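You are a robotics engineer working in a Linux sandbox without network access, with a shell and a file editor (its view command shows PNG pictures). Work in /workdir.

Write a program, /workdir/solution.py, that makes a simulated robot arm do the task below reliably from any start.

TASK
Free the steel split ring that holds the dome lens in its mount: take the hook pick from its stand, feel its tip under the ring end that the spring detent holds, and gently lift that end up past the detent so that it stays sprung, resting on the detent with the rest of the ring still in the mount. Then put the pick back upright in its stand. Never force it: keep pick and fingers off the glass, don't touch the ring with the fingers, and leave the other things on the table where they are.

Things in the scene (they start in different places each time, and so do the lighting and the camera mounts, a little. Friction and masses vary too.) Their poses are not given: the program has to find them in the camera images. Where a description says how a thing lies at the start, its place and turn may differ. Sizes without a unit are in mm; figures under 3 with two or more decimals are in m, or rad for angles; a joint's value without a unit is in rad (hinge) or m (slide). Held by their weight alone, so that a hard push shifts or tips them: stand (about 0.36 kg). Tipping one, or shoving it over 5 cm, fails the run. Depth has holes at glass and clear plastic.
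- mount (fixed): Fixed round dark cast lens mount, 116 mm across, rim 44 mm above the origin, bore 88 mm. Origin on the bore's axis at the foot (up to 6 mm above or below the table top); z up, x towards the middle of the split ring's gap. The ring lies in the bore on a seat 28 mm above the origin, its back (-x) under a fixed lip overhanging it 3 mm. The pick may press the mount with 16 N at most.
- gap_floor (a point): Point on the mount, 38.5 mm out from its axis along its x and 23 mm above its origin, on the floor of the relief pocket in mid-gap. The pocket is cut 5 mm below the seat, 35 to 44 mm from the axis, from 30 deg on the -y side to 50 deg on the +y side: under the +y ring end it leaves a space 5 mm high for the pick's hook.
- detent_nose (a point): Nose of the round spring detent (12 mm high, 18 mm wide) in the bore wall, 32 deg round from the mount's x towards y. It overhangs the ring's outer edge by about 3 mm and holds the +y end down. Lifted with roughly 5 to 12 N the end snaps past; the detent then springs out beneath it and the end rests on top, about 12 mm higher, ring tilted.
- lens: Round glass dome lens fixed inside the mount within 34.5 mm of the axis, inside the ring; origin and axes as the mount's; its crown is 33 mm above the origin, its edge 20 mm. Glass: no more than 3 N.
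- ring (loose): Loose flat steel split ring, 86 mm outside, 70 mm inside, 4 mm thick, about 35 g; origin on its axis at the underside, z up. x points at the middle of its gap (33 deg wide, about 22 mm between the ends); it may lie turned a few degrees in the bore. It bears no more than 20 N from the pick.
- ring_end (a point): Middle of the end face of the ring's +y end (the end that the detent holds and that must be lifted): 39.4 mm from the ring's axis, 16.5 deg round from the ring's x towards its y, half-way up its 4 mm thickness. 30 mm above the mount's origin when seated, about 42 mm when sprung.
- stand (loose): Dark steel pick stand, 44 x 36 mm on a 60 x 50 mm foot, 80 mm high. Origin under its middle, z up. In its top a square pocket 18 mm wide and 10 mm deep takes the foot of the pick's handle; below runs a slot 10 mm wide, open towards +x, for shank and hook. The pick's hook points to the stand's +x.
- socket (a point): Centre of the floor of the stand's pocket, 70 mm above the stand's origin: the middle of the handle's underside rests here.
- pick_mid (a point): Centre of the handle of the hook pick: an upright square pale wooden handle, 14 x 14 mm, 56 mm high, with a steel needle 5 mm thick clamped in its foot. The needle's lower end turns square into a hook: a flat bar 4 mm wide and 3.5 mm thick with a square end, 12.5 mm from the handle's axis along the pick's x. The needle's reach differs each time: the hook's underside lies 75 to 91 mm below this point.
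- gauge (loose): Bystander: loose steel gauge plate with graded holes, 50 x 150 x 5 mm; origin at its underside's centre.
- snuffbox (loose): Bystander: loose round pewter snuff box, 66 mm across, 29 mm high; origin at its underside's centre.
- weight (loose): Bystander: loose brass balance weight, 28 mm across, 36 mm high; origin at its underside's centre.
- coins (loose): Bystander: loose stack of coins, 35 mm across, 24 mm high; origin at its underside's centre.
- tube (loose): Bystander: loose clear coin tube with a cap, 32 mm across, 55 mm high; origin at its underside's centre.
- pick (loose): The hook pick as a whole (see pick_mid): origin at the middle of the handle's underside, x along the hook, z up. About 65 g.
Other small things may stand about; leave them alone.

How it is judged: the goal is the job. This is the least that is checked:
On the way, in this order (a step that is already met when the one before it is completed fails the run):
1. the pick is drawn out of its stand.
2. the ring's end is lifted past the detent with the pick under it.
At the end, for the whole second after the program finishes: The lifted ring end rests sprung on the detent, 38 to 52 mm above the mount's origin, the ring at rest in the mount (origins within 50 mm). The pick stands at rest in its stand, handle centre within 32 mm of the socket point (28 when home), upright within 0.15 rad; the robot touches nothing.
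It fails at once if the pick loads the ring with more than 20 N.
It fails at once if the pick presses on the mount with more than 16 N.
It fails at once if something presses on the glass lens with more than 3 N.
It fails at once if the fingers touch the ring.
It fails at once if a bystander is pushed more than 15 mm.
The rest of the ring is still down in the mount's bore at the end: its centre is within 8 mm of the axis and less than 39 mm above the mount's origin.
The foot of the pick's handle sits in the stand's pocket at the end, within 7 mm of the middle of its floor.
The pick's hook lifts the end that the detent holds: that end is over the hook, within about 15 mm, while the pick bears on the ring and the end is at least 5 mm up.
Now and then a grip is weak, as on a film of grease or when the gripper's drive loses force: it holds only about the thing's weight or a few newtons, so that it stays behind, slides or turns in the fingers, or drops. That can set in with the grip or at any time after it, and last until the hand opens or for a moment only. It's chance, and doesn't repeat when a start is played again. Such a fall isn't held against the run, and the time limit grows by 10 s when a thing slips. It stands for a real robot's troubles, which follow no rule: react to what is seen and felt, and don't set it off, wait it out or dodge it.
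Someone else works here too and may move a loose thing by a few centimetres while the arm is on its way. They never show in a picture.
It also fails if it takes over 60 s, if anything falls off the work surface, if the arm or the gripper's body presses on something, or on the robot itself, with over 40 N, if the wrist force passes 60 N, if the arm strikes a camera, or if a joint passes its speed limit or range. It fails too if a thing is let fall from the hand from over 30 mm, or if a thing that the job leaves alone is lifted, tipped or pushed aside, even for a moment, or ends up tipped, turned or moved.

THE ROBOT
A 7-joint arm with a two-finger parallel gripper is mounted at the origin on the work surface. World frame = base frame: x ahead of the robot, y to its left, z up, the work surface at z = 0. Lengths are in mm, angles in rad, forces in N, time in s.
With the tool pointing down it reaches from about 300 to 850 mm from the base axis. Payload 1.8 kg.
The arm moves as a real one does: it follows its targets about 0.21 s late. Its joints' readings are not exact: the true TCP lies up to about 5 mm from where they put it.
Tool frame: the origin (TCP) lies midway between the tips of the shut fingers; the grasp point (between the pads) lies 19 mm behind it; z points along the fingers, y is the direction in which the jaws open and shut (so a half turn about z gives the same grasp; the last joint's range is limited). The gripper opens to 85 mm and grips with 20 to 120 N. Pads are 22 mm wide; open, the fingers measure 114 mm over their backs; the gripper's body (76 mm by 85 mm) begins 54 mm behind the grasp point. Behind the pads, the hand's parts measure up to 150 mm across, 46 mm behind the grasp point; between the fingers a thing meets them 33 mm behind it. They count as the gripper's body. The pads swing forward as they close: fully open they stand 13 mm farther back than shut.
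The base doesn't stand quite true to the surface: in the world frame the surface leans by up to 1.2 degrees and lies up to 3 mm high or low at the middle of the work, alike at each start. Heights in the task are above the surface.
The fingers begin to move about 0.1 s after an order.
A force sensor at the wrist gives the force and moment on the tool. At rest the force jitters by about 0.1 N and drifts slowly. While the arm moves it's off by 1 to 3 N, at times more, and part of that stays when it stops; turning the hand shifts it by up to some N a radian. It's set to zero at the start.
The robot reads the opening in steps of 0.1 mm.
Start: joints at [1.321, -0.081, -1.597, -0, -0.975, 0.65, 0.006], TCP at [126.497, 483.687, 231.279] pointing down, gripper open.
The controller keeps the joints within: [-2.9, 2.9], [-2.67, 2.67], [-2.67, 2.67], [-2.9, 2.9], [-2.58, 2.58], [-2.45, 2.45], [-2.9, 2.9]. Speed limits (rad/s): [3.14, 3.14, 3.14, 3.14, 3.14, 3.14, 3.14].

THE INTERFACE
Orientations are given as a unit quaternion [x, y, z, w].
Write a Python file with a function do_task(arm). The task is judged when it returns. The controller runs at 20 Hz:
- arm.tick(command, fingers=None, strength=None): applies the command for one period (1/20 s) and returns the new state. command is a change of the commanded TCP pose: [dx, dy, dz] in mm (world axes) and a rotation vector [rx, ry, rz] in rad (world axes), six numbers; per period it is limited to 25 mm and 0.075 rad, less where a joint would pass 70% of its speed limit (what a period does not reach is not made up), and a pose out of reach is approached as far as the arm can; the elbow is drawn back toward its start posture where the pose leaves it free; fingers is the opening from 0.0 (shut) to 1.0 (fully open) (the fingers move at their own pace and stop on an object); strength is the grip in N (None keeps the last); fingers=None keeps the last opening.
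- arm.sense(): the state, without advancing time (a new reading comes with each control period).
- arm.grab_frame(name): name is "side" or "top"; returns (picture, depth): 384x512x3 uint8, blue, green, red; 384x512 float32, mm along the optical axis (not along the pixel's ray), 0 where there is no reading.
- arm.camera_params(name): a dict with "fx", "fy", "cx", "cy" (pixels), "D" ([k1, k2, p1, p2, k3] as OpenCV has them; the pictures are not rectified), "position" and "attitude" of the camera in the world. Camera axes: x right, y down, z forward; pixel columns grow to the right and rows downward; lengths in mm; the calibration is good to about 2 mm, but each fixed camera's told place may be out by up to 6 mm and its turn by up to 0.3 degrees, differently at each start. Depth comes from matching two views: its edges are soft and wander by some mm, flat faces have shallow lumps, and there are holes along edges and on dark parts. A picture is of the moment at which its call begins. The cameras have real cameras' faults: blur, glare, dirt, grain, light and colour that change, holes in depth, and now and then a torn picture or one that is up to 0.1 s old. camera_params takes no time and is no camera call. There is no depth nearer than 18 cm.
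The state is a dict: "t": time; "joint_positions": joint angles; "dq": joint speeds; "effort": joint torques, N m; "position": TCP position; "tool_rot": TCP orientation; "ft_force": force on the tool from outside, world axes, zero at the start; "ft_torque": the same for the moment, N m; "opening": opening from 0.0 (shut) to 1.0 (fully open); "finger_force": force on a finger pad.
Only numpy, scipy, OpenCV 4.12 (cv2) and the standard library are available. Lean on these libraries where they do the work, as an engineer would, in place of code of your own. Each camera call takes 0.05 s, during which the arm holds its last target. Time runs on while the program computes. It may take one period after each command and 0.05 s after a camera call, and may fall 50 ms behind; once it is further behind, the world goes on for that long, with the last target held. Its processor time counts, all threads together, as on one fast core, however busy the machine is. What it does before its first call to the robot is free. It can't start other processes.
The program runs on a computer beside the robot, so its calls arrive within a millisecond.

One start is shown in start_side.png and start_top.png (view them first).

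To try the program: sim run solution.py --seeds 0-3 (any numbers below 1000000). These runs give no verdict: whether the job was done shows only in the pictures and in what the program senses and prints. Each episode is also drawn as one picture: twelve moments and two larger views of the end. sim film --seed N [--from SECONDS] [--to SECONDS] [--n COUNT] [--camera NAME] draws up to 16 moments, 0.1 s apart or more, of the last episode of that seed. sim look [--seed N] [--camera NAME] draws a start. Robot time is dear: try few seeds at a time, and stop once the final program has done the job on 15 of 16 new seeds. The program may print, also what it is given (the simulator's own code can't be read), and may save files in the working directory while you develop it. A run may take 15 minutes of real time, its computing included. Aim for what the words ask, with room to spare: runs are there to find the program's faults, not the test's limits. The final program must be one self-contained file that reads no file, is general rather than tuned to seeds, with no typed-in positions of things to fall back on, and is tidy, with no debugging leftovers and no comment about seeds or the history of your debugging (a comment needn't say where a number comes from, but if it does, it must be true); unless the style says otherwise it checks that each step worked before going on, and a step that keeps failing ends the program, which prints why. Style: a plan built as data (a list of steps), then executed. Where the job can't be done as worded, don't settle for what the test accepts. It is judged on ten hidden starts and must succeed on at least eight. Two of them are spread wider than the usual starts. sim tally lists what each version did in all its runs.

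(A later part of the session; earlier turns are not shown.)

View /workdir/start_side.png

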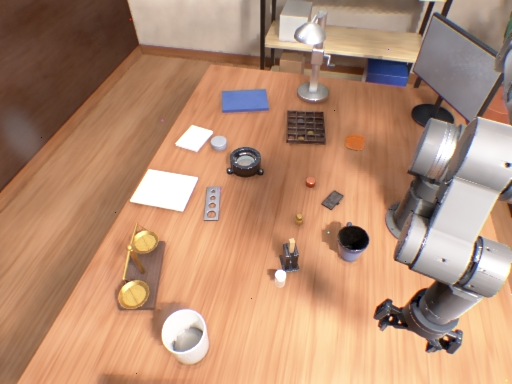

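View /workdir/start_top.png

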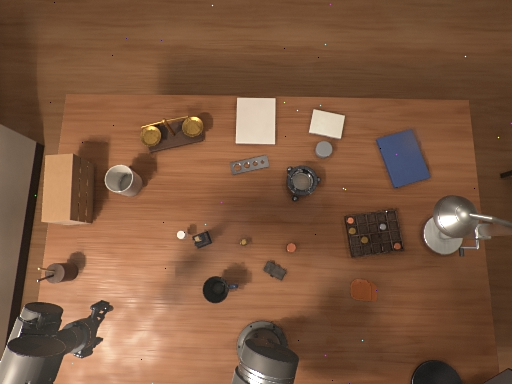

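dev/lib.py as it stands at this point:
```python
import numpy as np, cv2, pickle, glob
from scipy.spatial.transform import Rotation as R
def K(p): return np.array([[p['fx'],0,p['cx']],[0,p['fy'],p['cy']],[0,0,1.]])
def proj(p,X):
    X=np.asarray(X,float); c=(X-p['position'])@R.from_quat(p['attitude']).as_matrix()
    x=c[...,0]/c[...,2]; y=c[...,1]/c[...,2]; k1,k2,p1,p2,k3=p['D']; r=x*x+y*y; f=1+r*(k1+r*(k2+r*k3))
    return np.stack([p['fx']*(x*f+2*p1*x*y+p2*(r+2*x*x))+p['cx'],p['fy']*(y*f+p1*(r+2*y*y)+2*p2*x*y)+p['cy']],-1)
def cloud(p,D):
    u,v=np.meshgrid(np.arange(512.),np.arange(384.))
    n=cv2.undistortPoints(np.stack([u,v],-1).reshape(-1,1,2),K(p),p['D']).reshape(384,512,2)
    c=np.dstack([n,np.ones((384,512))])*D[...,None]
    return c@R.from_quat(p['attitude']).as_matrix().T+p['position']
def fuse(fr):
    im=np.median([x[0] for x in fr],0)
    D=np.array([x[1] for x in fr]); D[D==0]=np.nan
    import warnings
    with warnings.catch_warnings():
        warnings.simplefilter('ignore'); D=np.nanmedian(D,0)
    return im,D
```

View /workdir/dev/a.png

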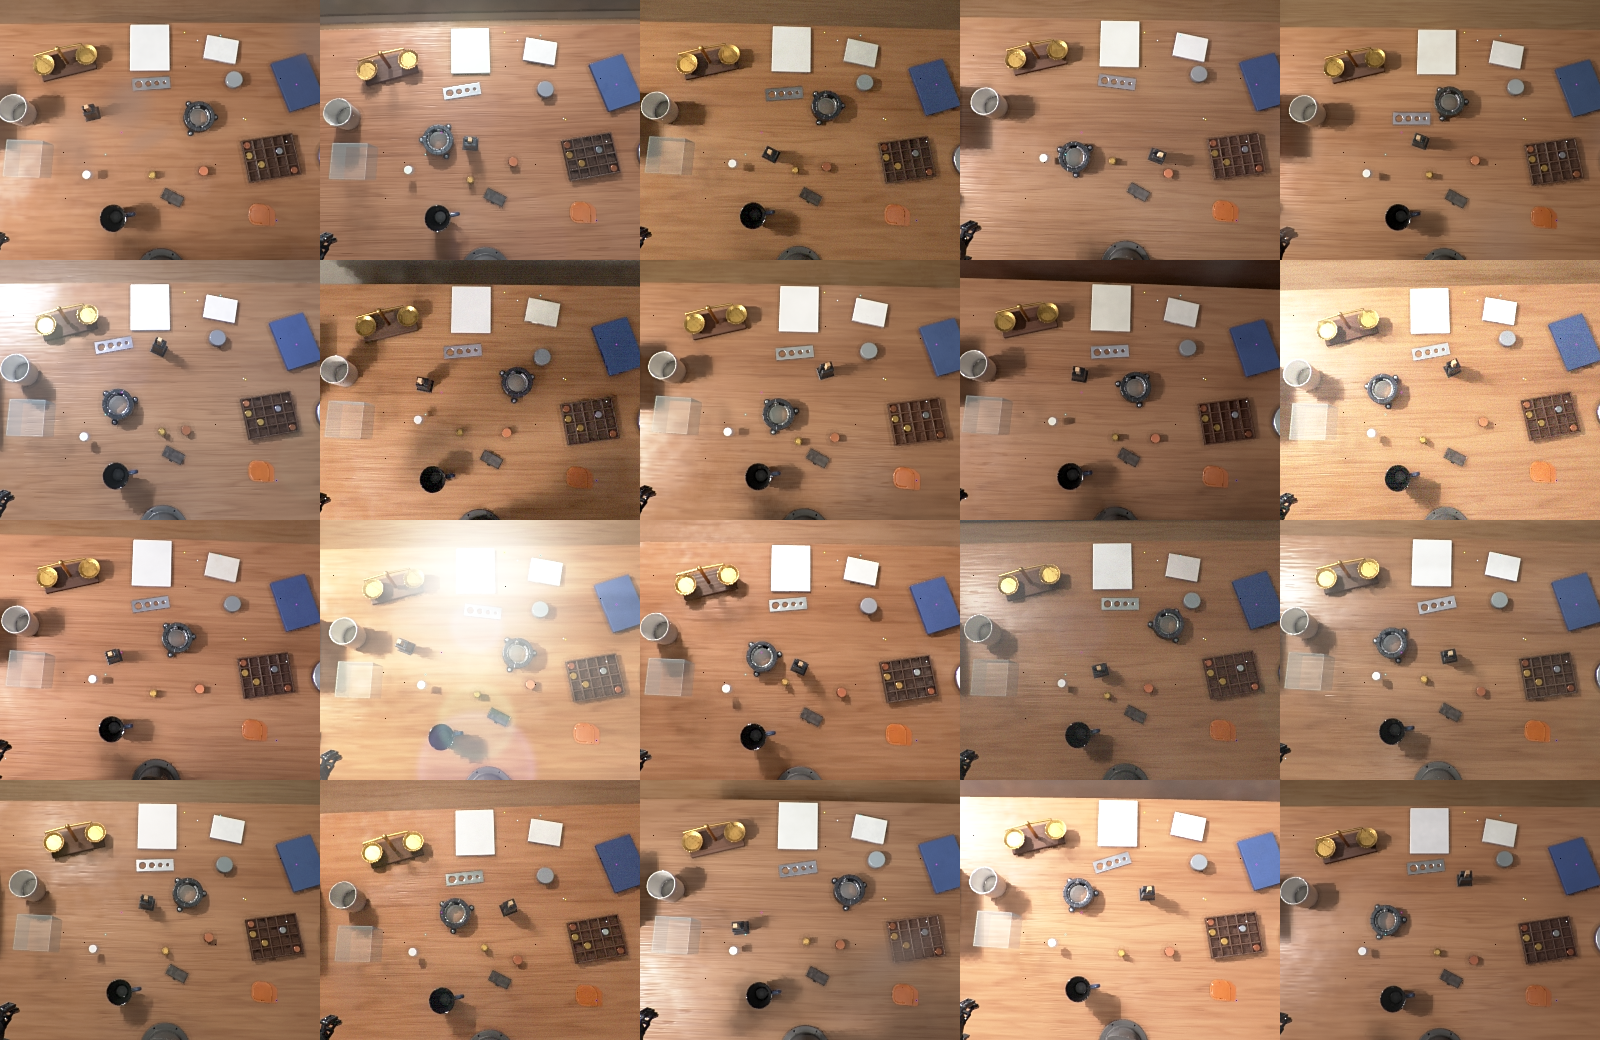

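```bash
cd /workdir/dev; cat > pl.py <<'E'
from lib import *
np.set_printoptions(precision=2,suppress=True,linewidth=150)
A=[]
for f in sorted(glob.glob('cap_*.pkl')):
    d=pickle.load(open(f,'rb')); o=[]
    for n in ('side','top'):
        im,D=fuse(d[n]); P=cloud(d[n+'_p'],D).reshape(-1,3)
        P=P[(abs(P[:,0]-500)<280)&(abs(P[:,1])<400)&(abs(P[:,2])<30)]
        M=np.c_[(P[:,0]-500)/1000,P[:,1]/1000,np.ones(len(P))]; w=np.ones(len(P),bool)
        for t in (12,8,5,5):
            c=np.linalg.lstsq(M[w],P[w,2],rcond=None)[0]; w=abs(M@c-P[:,2])<t
        o+=list(c)+[np.std((M@c-P[:,2])[w])]
    print(f,np.array(o)); A.append(o)
print(np.mean(A,0),np.std(A,0))
E
python3 pl.py
```

```text
cap_00.pkl [-13.32  12.46 -10.41   1.89 -10.89  12.43   0.62   2.04]
cap_01.pkl [-12.67   9.53  -3.35   1.91 -11.3   16.11  -1.11   2.04]
cap_02.pkl [-6.13 13.58 -4.06  1.87 -7.3  11.12 -5.69  2.11]
cap_03.pkl [-7.93  6.41  1.41  1.82 -9.82  7.63 -1.69  2.06]
cap_04.pkl [-12.77  13.4  -10.07   1.88 -12.31   9.88 -12.93   2.12]
cap_05.pkl [-7.1  14.08 -6.19  1.93 -9.48 11.27 -3.37  2.06]
cap_06.pkl [-6.43 10.24  1.01  1.86 -9.28  6.87 -4.42  2.06]
cap_07.pkl [-10.17  10.63  -8.13   1.87  -6.68   9.25  -4.21   2.  ]
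cap_08.pkl [-11.91   7.13  -4.89   1.85  -9.78  11.31   1.38   2.05]
cap_09.pkl [-14.37  15.43 -12.87   1.91  -9.21  10.35  -0.54   2.04]
cap_10.pkl [-12.27  14.19  -2.77   1.86 -10.64  14.55  -0.9    2.05]
cap_11.pkl [-11.49  13.4   -2.4    1.9  -13.31   9.58  -7.01   2.04]
cap_12.pkl [-11.75   9.34  -1.16   1.84  -7.85  14.34 -10.73   2.06]
cap_13.pkl [-14.57  10.71  -0.97   1.88  -7.14  10.64  -1.44   2.02]
cap_14.pkl [-8.48  9.05 -2.56  1.85 -9.8  11.13 -0.16  2.05]
cap_15.pkl [-12.48  10.64  -6.69   1.83 -12.68  13.7   -2.39   2.05]
cap_16.pkl [-7.42 10.83  1.38  1.77 -8.96  9.21  3.76  2.02]
cap_17.pkl [ -9.09   8.19   1.55   1.78 -13.11  12.96  -0.1    2.03]
cap_18.pkl [ -9.83  15.59  -6.39   1.82 -10.07  14.28  -1.1    2.02]
cap_19.pkl [ -7.02  10.19  -1.16   1.85 -10.37  12.33  -8.52   2.02]
[-10.36  11.25  -3.94   1.86 -10.    11.45  -3.03   2.05] [2.67 2.59 4.11 0.04 1.87 2.35 4.08 0.03]
```

```bash
cd /workdir/dev; cat > per.py <<'E'
import numpy as np, cv2
from scipy.spatial.transform import Rotation
from scipy import ndimage, optimize

CELL = 4.0
AREA = ((200.0, 860.0), (-480.0, 480.0))

def rot_z(a):
    c, s = np.cos(a), np.sin(a)
    return np.array([[c, -s, 0], [s, c, 0], [0, 0, 1.0]])

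class Camera:
    def __init__(self, p):
        self.K = np.array([[p["fx"], 0, p["cx"]], [0, p["fy"], p["cy"]], [0, 0, 1.0]])
        self.D = np.asarray(p["D"], float)
        self.pos = np.array(p["position"], float)
        self.rot = Rotation.from_quat(p["attitude"]).as_matrix()
        uv = np.dstack(np.meshgrid(np.arange(512.0), np.arange(384.0)))
        xy = cv2.undistortPoints(uv.reshape(-1, 1, 2), self.K, self.D).reshape(384, 512, 2)
        self.rays = np.dstack([xy, np.ones((384, 512))]).astype(np.float32)
    def project(self, pts):
        c = (np.asarray(pts, float) - self.pos) @ self.rot
        x, y = c[..., 0] / c[..., 2], c[..., 1] / c[..., 2]
        k1, k2, p1, p2, k3 = self.D
        r = x * x + y * y
        f = 1 + r * (k1 + r * (k2 + r * k3))
        return np.stack([self.K[0, 0] * (x * f + 2 * p1 * x * y + p2 * (r + 2 * x * x)) + self.K[0, 2],
                         self.K[1, 1] * (y * f + p1 * (r + 2 * y * y) + 2 * p2 * x * y) + self.K[1, 2]], -1)
    def cloud(self, depth):
        ok = depth > 0
        return (self.rays[ok] * depth[ok, None]) @ self.rot.T + self.pos

def fuse(frames):
    pics = np.sort(np.array([f[0] for f in frames]), 0)
    n=len(frames); k=1 if n>2 else 0
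    pic = pics[k:n-k].mean(0, dtype=np.float32)
    d = np.array([f[1] for f in frames]); cnt=(d>0).sum(0)
    return pic, np.where(cnt*2>=n, d.sum(0)/np.maximum(cnt,1),0).astype(np.float32)

def fit_plane(P):
    P=P[::5]
    P = P[(P[:,0]>AREA[0][0])&(P[:,0]<AREA[0][1]-80)&(abs(P[:,1])<400)&(abs(P[:,2])<35)]
    A=np.c_[P[:,:2],np.ones(len(P))]; w=np.ones(len(P),bool)
    for t in (12,8,5,5):
        c=np.linalg.lstsq(A[w],P[w,2],rcond=None)[0]; w=abs(A@c-P[:,2])<t
    return c

def plane_frame(c):
    n=np.array([-c[0],-c[1],1.]); n/=np.linalg.norm(n)
    return Rotation.align_vectors([n],[[0,0,1.]])[0].as_matrix()
E
cat > t1.py <<'E'
from per import *
import pickle,glob
def load(f):
    d=pickle.load(open(f,'rb')); V={}
    pl={}
    for n in ('side','top'):
        c=Camera(d[n+'_p']); pic,D=fuse(d[n]); V[n]=(c,pic,D); pl[n]=fit_plane(c.cloud(D))
    m=(pl['side']+pl['top'])/2; Rt=plane_frame(m); o=np.array([0,0,m[2]])
    for n,(c,pic,D) in V.items():
        c.pos=(c.pos-o)@Rt; c.rot=plane_frame(pl[n]).T@c.rot
        z=np.median(c.cloud(D)[:,2][abs(c.cloud(D)[:,2])<12]); 
        D*=c.pos[2]/(c.pos[2]-z)
    return V
def hmap(c,D):
    P=c.cloud(D); 
    i=np.round((P[:,0]-AREA[0][0])/CELL).astype(int); j=np.round((P[:,1]-AREA[1][0])/CELL).astype(int)
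    sh=(166,241); ok=(i>=0)&(i<sh[0])&(j>=0)&(j<sh[1])
    H=np.full(sh,-99,np.float32); np.maximum.at(H,(i[ok],j[ok]),P[ok,2]); return H
def coarse(V):
    c,pic,D=V['top']; H=hmap(c,D)
    Hd=cv2.dilate(H,np.ones((3,3))); H=np.where(H<-50,Hd,H)
    g=np.arange(-20,21)*CELL; r=np.hypot(*np.meshgrid(g,g))
    def share(m,lo,hi): k=((r>=lo)&(r<hi)).astype(np.float32); return cv2.filter2D(m.astype(np.float32),-1,k/k.sum(),borderType=cv2.BORDER_CONSTANT)
    sm=share((H>26)&(H<60),40,56)+share((H<20),66,78)+share(H<-50,0,26)*.5
    ss=share((H>92)&(H<135),0,7)+share((H>52)&(H<100),11,19)+share(H<20,38,50)
    out=[]
    for s in (sm,ss):
        s=cv2.GaussianBlur(s,(0,0),.7)
        i,j=np.unravel_index(s.argmax(),s.shape); b=s[i,j]; s[max(i-12,0):i+13,max(j-12,0):j+13]=0
        out.append((np.array([AREA[0][0]+i*CELL,AREA[1][0]+j*CELL]),b,s.max()))
    return out
if __name__=='__main__':
  rows=[];rows2=[]
  for f in sorted(glob.glob('cap_*.pkl')):
    V=load(f); o=coarse(V); print(f,o)
    r=[]
    for k,z in ((0,30),(1,60)):
      for n in ('side','top'):
        c,pic,D=V[n]; u,v=c.project([*o[k][0],z]).round().astype(int); w=28
        p=pic[v-w:v+w,u-w:u+w]; p=(p-p.min())/(p.max()-p.min())
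        r.append(cv2.resize((255*p**.8).astype(np.uint8),None,fx=3.5,fy=3.5,interpolation=cv2.INTER_CUBIC))
    rows.append(np.hstack(r))
  cv2.imwrite('a.png',np.hstack([np.vstack(rows[:10]),np.vstack(rows[10:])]))
E
python3 t1.py
```

View /workdir/dev/a.png

```text
cap_00.pkl [(array([ 580., -148.]), np.float32(2.3910604), np.float32(1.1973253)), (array([600., 268.]), np.float32(2.7481978), np.float32(1.2670481))]
cap_01.pkl [(array([492., 176.]), np.float32(2.416748), np.float32(1.1782621)), (array([480.,  52.]), np.float32(2.836193), np.float32(1.4830862))]
cap_02.pkl [(array([ 636., -100.]), np.float32(2.3551514), np.float32(1.2116616)), (array([444., 116.]), np.float32(2.8357904), np.float32(1.3453584))]
cap_03.pkl [(array([404., 204.]), np.float32(2.4162288), np.float32(1.2252192)), (array([ 416., -120.]), np.float32(2.7804651), np.float32(1.2929302))]
cap_04.pkl [(array([648., -16.]), np.float32(2.3475912), np.float32(1.2098839)), (array([492., 100.]), np.float32(2.7817369), np.float32(1.2632799))]
cap_05.pkl [(array([468., 172.]), np.float32(2.4318275), np.float32(1.1845286)), (array([696.,   8.]), np.float32(2.7303083), np.float32(1.2354833))]
cap_06.pkl [(array([ 568., -140.]), np.float32(2.4164972), np.float32(1.2014778)), (array([556., 220.]), np.float32(2.8365192), np.float32(1.3081944))]
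cap_07.pkl [(array([432., 108.]), np.float32(2.436135), np.float32(1.1842835)), (array([608., -72.]), np.float32(2.7910619), np.float32(1.2213944))]
cap_08.pkl [(array([540., -68.]), np.float32(2.4092836), np.float32(1.2045758)), (array([588., 152.]), np.float32(2.820701), np.float32(1.3290871))]
cap_09.pkl [(array([548., 236.]), np.float32(2.408887), np.float32(1.2145209)), (array([624., -40.]), np.float32(2.7632759), np.float32(1.2442912))]
cap_10.pkl [(array([556., -68.]), np.float32(2.4097347), np.float32(1.2105963)), (array([476., 180.]), np.float32(2.7631776), np.float32(1.2642156))]
cap_11.pkl [(array([ 512., -120.]), np.float32(2.422529), np.float32(1.1711459)), (array([548., 324.]), np.float32(2.6044767), np.float32(1.4317214))]
cap_12.pkl [(array([500., 148.]), np.float32(2.4381678), np.float32(1.1787238)), (array([460.,   0.]), np.float32(2.7622797), np.float32(1.3199475))]
cap_13.pkl [(array([ 624., -176.]), np.float32(2.4003804), np.float32(1.1715893)), (array([448.,  92.]), np.float32(2.7631352), np.float32(1.3414911))]
cap_14.pkl [(array([532., 192.]), np.float32(2.4195867), np.float32(1.2015917)), (array([488., -32.]), np.float32(2.791302), np.float32(1.2822523))]
cap_15.pkl [(array([584., -80.]), np.float32(2.4239173), np.float32(1.1765455)), (array([548.,  76.]), np.float32(2.7207386), np.float32(1.2660321))]
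cap_16.pkl [(array([528., 120.]), np.float32(2.3882346), np.float32(1.2103828)), (array([544., -88.]), np.float32(2.7605662), np.float32(1.527569))]
cap_17.pkl [(array([ 600., -156.]), np.float32(2.3968582), np.float32(1.2174951)), (array([448., 260.]), np.float32(2.9106634), np.float32(1.2177943))]
cap_18.pkl [(array([572., 192.]), np.float32(2.4185855), np.float32(1.1900759)), (array([576., -80.]), np.float32(2.864038), np.float32(1.3027891))]
cap_19.pkl [(array([500., 212.]), np.float32(2.4161208), np.float32(1.1909145)), (array([668., -96.]), np.float32(2.6168342), np.float32(1.2223506))]
```

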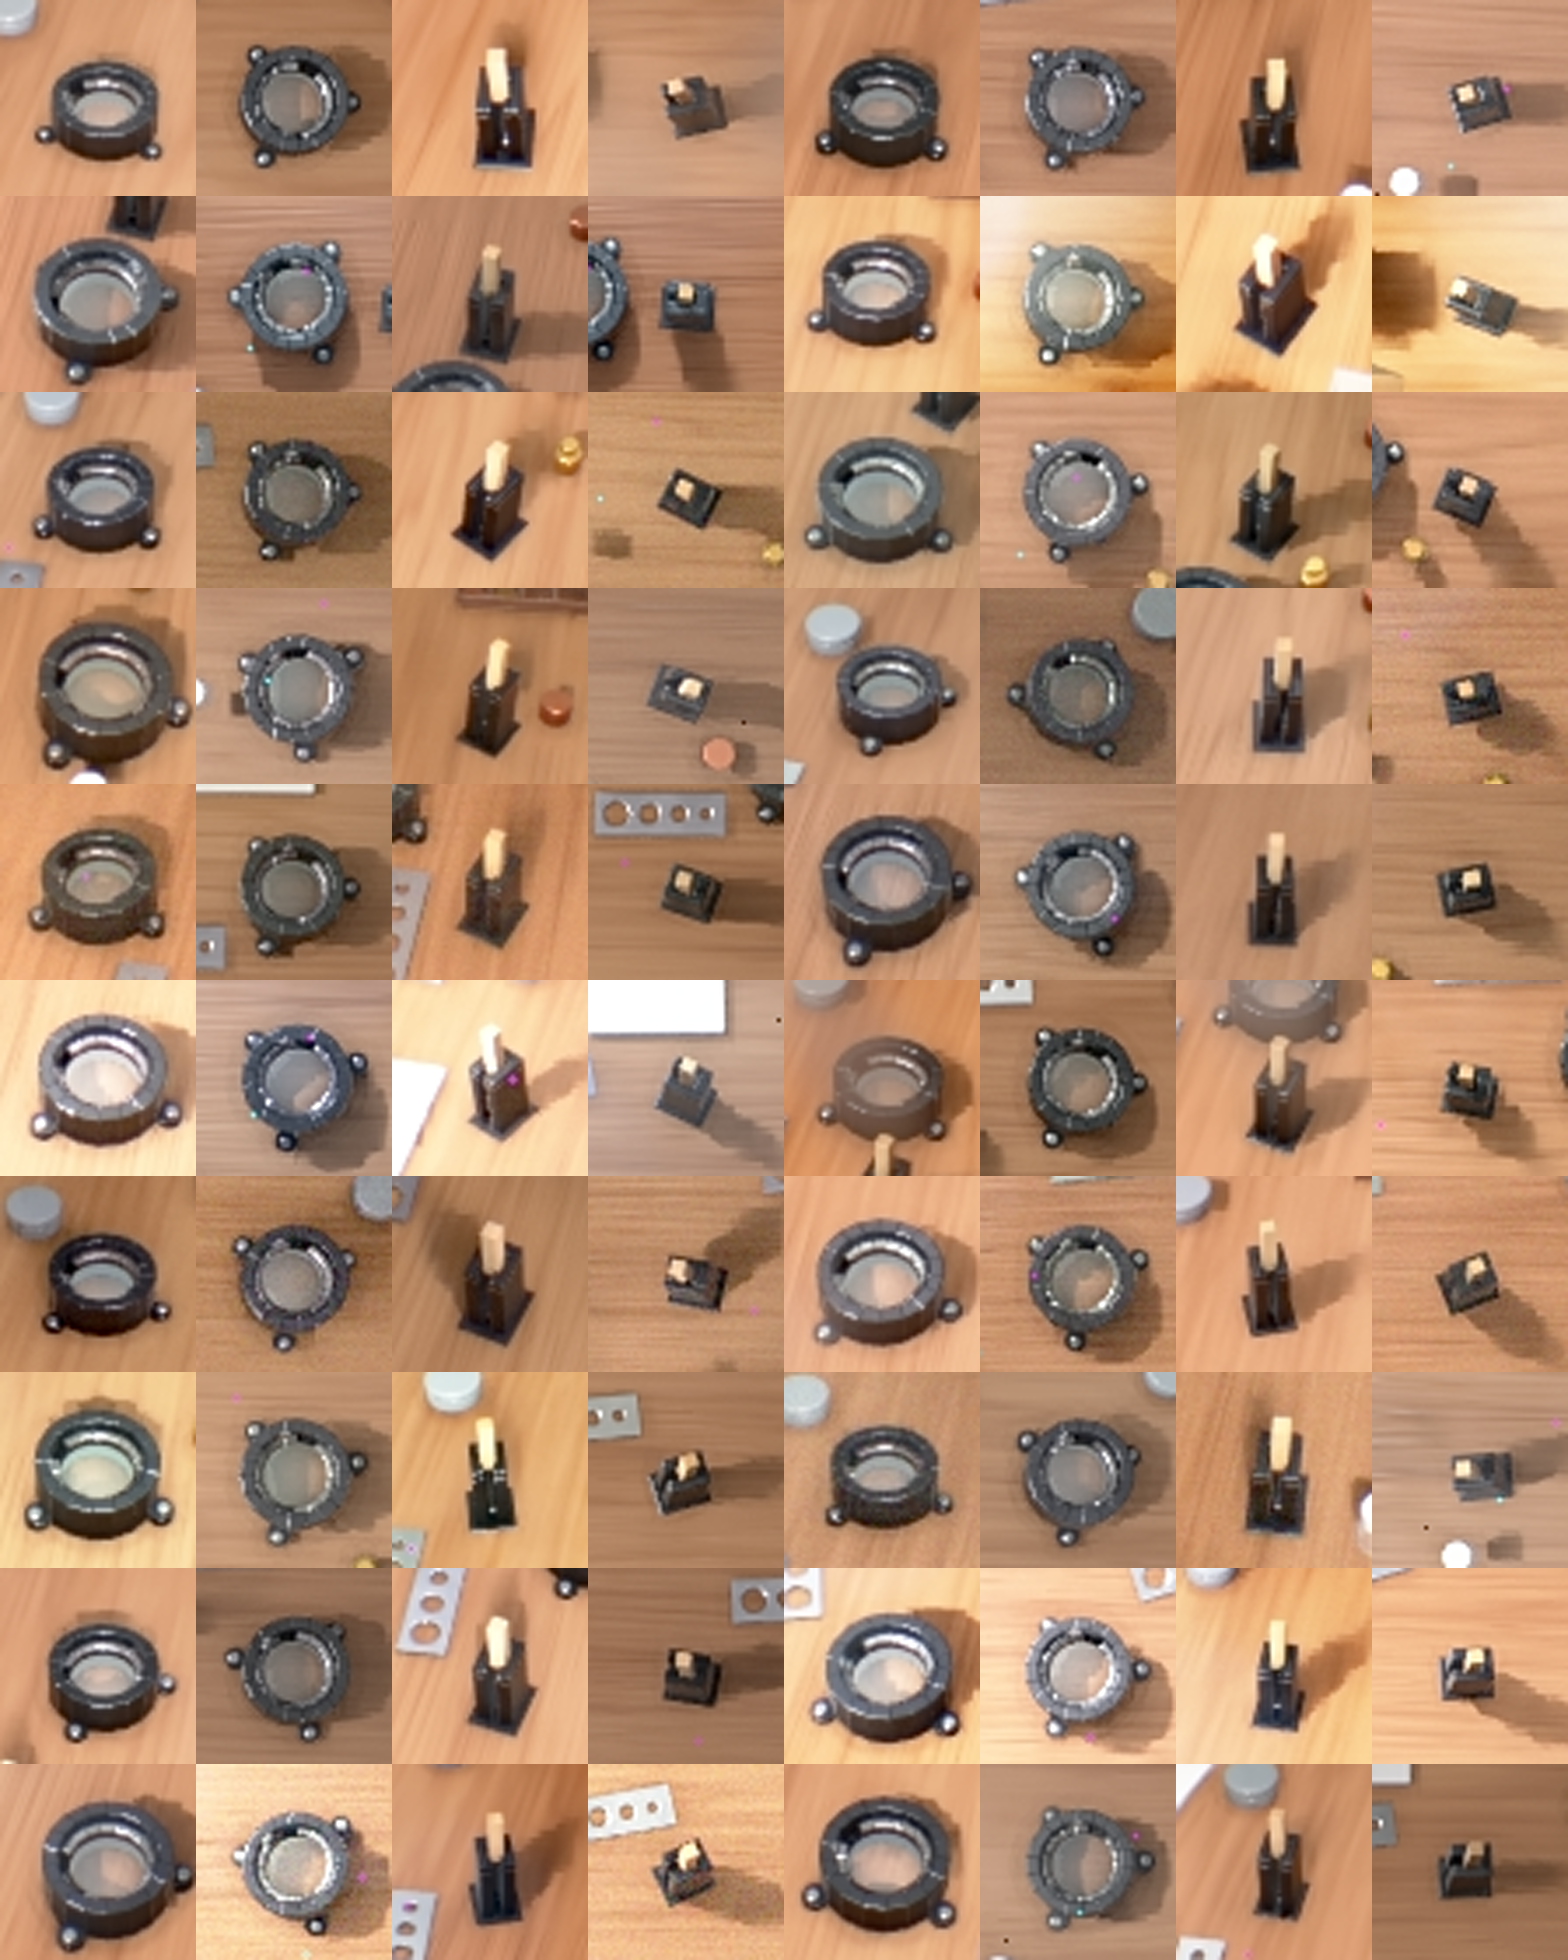

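```bash
cd /workdir/dev; cat > t2.py <<'E'
from t1 import *
import time,sys
np.set_printoptions(precision=1,suppress=True,linewidth=170)
def box(lx,ly,z0,z1): return np.array([[x,y,z] for x in(-lx/2,lx/2) for y in(-ly/2,ly/2) for z in(z0,z1)],float)
def drum(r,z0,z1,cx=0,cy=0,n=32):
    a=np.arange(n)*2*np.pi/n
    return np.array([[cx+r*np.cos(t),cy+r*np.sin(t),z] for t in a for z in (z0,z1)])
def stand_parts(fh=6): return [box(44,36,0,80),box(60,50,0,fh)]
def mount_parts(dz=0,lr=68,rr=11,lh=8,a=0): return [drum(58,0,44+dz)]+[drum(rr,0,lh+a*dz,lr*np.cos(t),lr*np.sin(t),12) for t in np.radians([60,180,300])]
def outline(cam,parts,pose,hide=()):
    W=lambda p:p@rot_z(pose[2]).T+[pose[0],pose[1],0]
    hs=[]
    for p in list(parts)+list(hide):
        uv=cam.project(W(p)); i=cv2.convexHull(uv.astype(np.float32),returnPoints=False)[:,0]
        e=np.roll(uv[i],-1,0)-uv[i]; L=np.hypot(*e.T)+1e-9; n=np.c_[e[:,1],-e[:,0]]/L[:,None]
        hs.append((p[i],uv[i],n,L))
    X=[];N=[]
    for k,(p,uv,n,L) in enumerate(hs[:len(parts)]):
        cum=np.r_[0,np.cumsum(L)]; s=np.arange(.3,cum[-1],.7); i=np.searchsorted(cum,s)-1; t=((s-cum[i])/L[i])[:,None]; j=(i+1)%len(p)
        x=p[i]*(1-t)+p[j]*t; q=uv[i]*(1-t)+uv[j]*t; keep=np.ones(len(s),bool)
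        for m,(_,u2,n2,_) in enumerate(hs):
            if m!=k: keep&=(q@n2.T-(u2*n2).sum(1)).max(1)>(0.3 if m<len(parts) else 1.2)
        X.append(x[keep]);N.append(n[i][keep])
    return np.vstack(X),np.vstack(N)
class Edges:
    def __init__(s,cam,pic,xy):
        u,v=cam.project([*xy,40]).round().astype(int); s.cam=cam
        s.o=np.maximum([u-45,v-45],0); p=pic[s.o[1]:v+45,s.o[0]:u+45]
        f=p[...,2]-.5*p[...,0]; f=f/(np.median(f)-np.percentile(f,1))
        f=cv2.resize(cv2.GaussianBlur(f,(0,0),.5),None,fx=4,fy=4,interpolation=cv2.INTER_CUBIC)
        s.gy,s.gx=np.gradient(f*4)
    def at(s,uv,N):
        c=((uv-s.o)*4+1.5); c=[c[...,1],c[...,0]]
        g=ndimage.map_coordinates(s.gx,c,order=1)*N[:,0]+ndimage.map_coordinates(s.gy,c,order=1)*N[:,1]
        return np.tanh(g*3)
    def score(s,X,N,poses):
        c,sn=np.cos(poses[:,2:3]),np.sin(poses[:,2:3])
        P=np.stack([X[:,0]*c-X[:,1]*sn+poses[:,:1],X[:,0]*sn+X[:,1]*c+poses[:,1:2],X[:,2]+0*c],-1)
        return s.at(s.cam.project(P),N).mean(1)
def grid(*ax): return np.stack(np.meshgrid(*ax,indexing='ij'),-1).reshape(-1,len(ax))
def refine(E,parts,pose,hide=(),steps=(1.5,.7,.3)):
    for st in steps:
        X,N=outline(E.cam,parts,pose,hide); a=np.arange(-2,3)*st
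        ps=pose+grid(a,a,a/35); sc=E.score(X,N,ps); pose=ps[sc.argmax()]
    return pose,sc.max()
def search(E,parts,xy,yaws,hide=()):
    best=(-9,None); a=np.arange(-16,17,2.)
    for y in yaws:
        p=np.r_[xy,y]; X,N=outline(E.cam,parts,p,hide); ps=p+grid(a,a,[0]); sc=E.score(X[::2],N[::2],ps)
        if sc.max()>best[0]: best=(sc.max(),ps[sc.argmax()])
    return best[1]
H=[box(14,14,70,126)]
if __name__=='__main__':
  rows=[];out={}
  for f in sorted(glob.glob('cap_*.pkl')):
    V=load(f); o=coarse(V); t0=time.time(); res={};r=[]
    for k,parts,yaws,hide in ((0,mount_parts(),np.radians(np.arange(-60,60,6)),()),(1,stand_parts(),np.radians(np.arange(0,180,10)),H)):
      for n in ('side','top'):
        c,pic,D=V[n]; E=Edges(c,pic,o[k][0]); p=search(E,parts,o[k][0],yaws,hide); p,s=refine(E,parts,p,hide); dz=0;pp=parts
        if k==0 and n=='side':
            s,dz,p=max((*refine(E,mount_parts(z),p)[1:],z,refine(E,mount_parts(z),p)[0]) for z in np.arange(-8,8.1,1)); pp=mount_parts(dz)
        res[k,n]=(p,s,dz,E)
        X,N=outline(c,pp,p,hide); uv=c.project(X@rot_z(p[2]).T+[p[0],p[1],0])
        u,v=c.project([*o[k][0],30+30*k]).round().astype(int); w=28
        q=pic[v-w:v+w,u-w:u+w]; q=(q-q.min())/(q.max()-q.min()); q=cv2.resize((255*q**.8).astype(np.uint8),None,fx=7,fy=7,interpolation=cv2.INTER_CUBIC)
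        for a in (uv-[u-w,v-w])*7+3: cv2.circle(q,tuple(a.round().astype(int).tolist()),1,(0,255,0),-1)
        r.append(q)
    S=[1,1,57.3]; out[f]=res
    print(f[4:6],'M',res[0,'top'][0]*S,(res[0,'side'][0]-res[0,'top'][0])*S,res[0,'side'][2],'S',res[1,'top'][0]*S,(res[1,'side'][0]-res[1,'top'][0])*S,np.array([v[1] for v in res.values()])*100,round(time.time()-t0,2))
    rows.append(np.hstack(r))
  cv2.imwrite('a.png',np.vstack([rows[i] for i in (1,5,11,15)])); pickle.dump(out,open('fit.pk','wb'))
E
python3 t2.py
```

View /workdir/dev/a.png

```text
00 M [ 579.6 -146.8  -28. ] [-5.6  3.9  0.5] -4.0 S [598.8 266.8 103.1] [-7.1  1.4  1.8] [78.9 71.  73.2 80.4] 0.44
01 M [489.2 176.   25.3] [3.6 0.5 0. ] -4.0 S [473.6  52.3  83.8] [5.2 0.  2.6] [57.5 56.1 66.  71.5] 0.46
02 M [633.2 -98.7 -23.3] [0.2 1.7 0.7] 3.0 S [439.7 115.6  64.9] [0.7 1.5 0.8] [69.4 59.3 75.2 84.2] 0.44
03 M [402.8 200.4   4.7] [-3.1  4.4 -0.5] 6.0 S [ 414. -118.   70.] [-2.7  6.   2. ] [54.9 50.6 72.7 82.4] 0.54
04 M [645.2 -12.4 -24.7] [ 3.9 -4.6  1.1] 8.0 S [487.5 100.6  70.7] [ 3.8 -6.9  1.3] [65.8 58.7 71.6 75.4] 0.45
05 M [468.4 169.3 -12.7] [-2.7 -6.   0.7] 0.0 S [691.3   7.5  64.4] [ 0.7 -3.1  1.3] [70.2 63.8 79.6 81.4] 0.5
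06 M [ 565.3 -138.8   -7.1] [-1.  -0.4  0. ] -2.0 S [554.  217.3  80. ] [0.4 0.7 1.1] [73.1 65.3 70.5 78. ] 0.42
07 M [430.  107.5 -15.5] [ 5.7 -1.7 -0.5] 5.0 S [604.  -71.1 107.1] [ 8.  -2.4  0.5] [68.4 58.8 72.5 76.8] 0.51
08 M [538.4 -66.8  16.7] [-1.2  1.3 -0.5] -2.0 S [583.6 150.   82.5] [-1.6  1.2  1.1] [74.8 60.1 74.2 80.5] 0.44
09 M [544.7 237.2  16. ] [-2.7 -2.1  0.2] 3.0 S [621.7 -39.3 113.6] [0.  0.8 0.8] [59.2 60.  69.4 83.3] 0.5
10 M [554.  -67.8 -20.4] [ 0.  11.6  0.4] 3.0 S [475.7 178.3 110.5] [-0.4 10.7 -2.5] [69.4 56.8 70.7 77.6] 0.43
11 M [ 510.7 -118.9  -27.1] [10.4 -8.6  0. ] 2.0 S [542.8 321.1  68.9] [10.8 -6.2  1.6] [72.9 65.2 75.5 79.8] 0.47
12 M [497.3 148.3 -18.5] [5.  3.3 0. ] -2.0 S [461.2   4.   68. ] [6.4 2.7 2. ] [64.7 60.7 72.1 78.6] 0.54
13 M [ 619.6 -174.7   26.9] [-0.7 -0.9 -0.5] 1.0 S [442.  94. 103.] [ 0. -2. -1.] [61.4 58.5 73.  78.4] 0.47
14 M [529.7 191.1  20.9] [ 2.4 -3.1  0.6] 4.0 S [485.6 -30.4 102.5] [ 3.7 -1.6 -0.5] [60.4 52.5 71.7 79.9] 0.56
15 M [583.6 -81.1 -26. ] [-5.3  5.2  0. ] -1.0 S [543.6  78.3  80.5] [-3.9  3.6  1.5] [54.7 66.  66.8 73.4] 0.51
16 M [526.2 118.7  -8.9] [6.1 0.8 0.5] -3.0 S [544.3 -88.8 110. ] [7.7 0.4 0. ] [65.1 65.2 72.8 81.6] 0.56
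17 M [ 596.7 -157.1   -7.3] [ 2.9 -0.9 -0.7] 0.0 S [445.2 255.3  96.2] [ 2.4 -0.1  0.2] [76.8 66.8 69.7 78.9] 0.47
18 M [568.3 190.7 -24. ] [-2.7  4.6  0. ] -1.0 S [574.9 -79.1  93.9] [-1.2  4.5  2.1] [69.1 58.8 75.1 81.7] 0.5
19 M [499.6 210.8 -25.3] [-0.3 -3.9  0.2] -1.0 S [665.7 -95.2  93. ] [ 1.  -5.9  1.3] [69.9 58.1 73.7 80.8] 0.53
```

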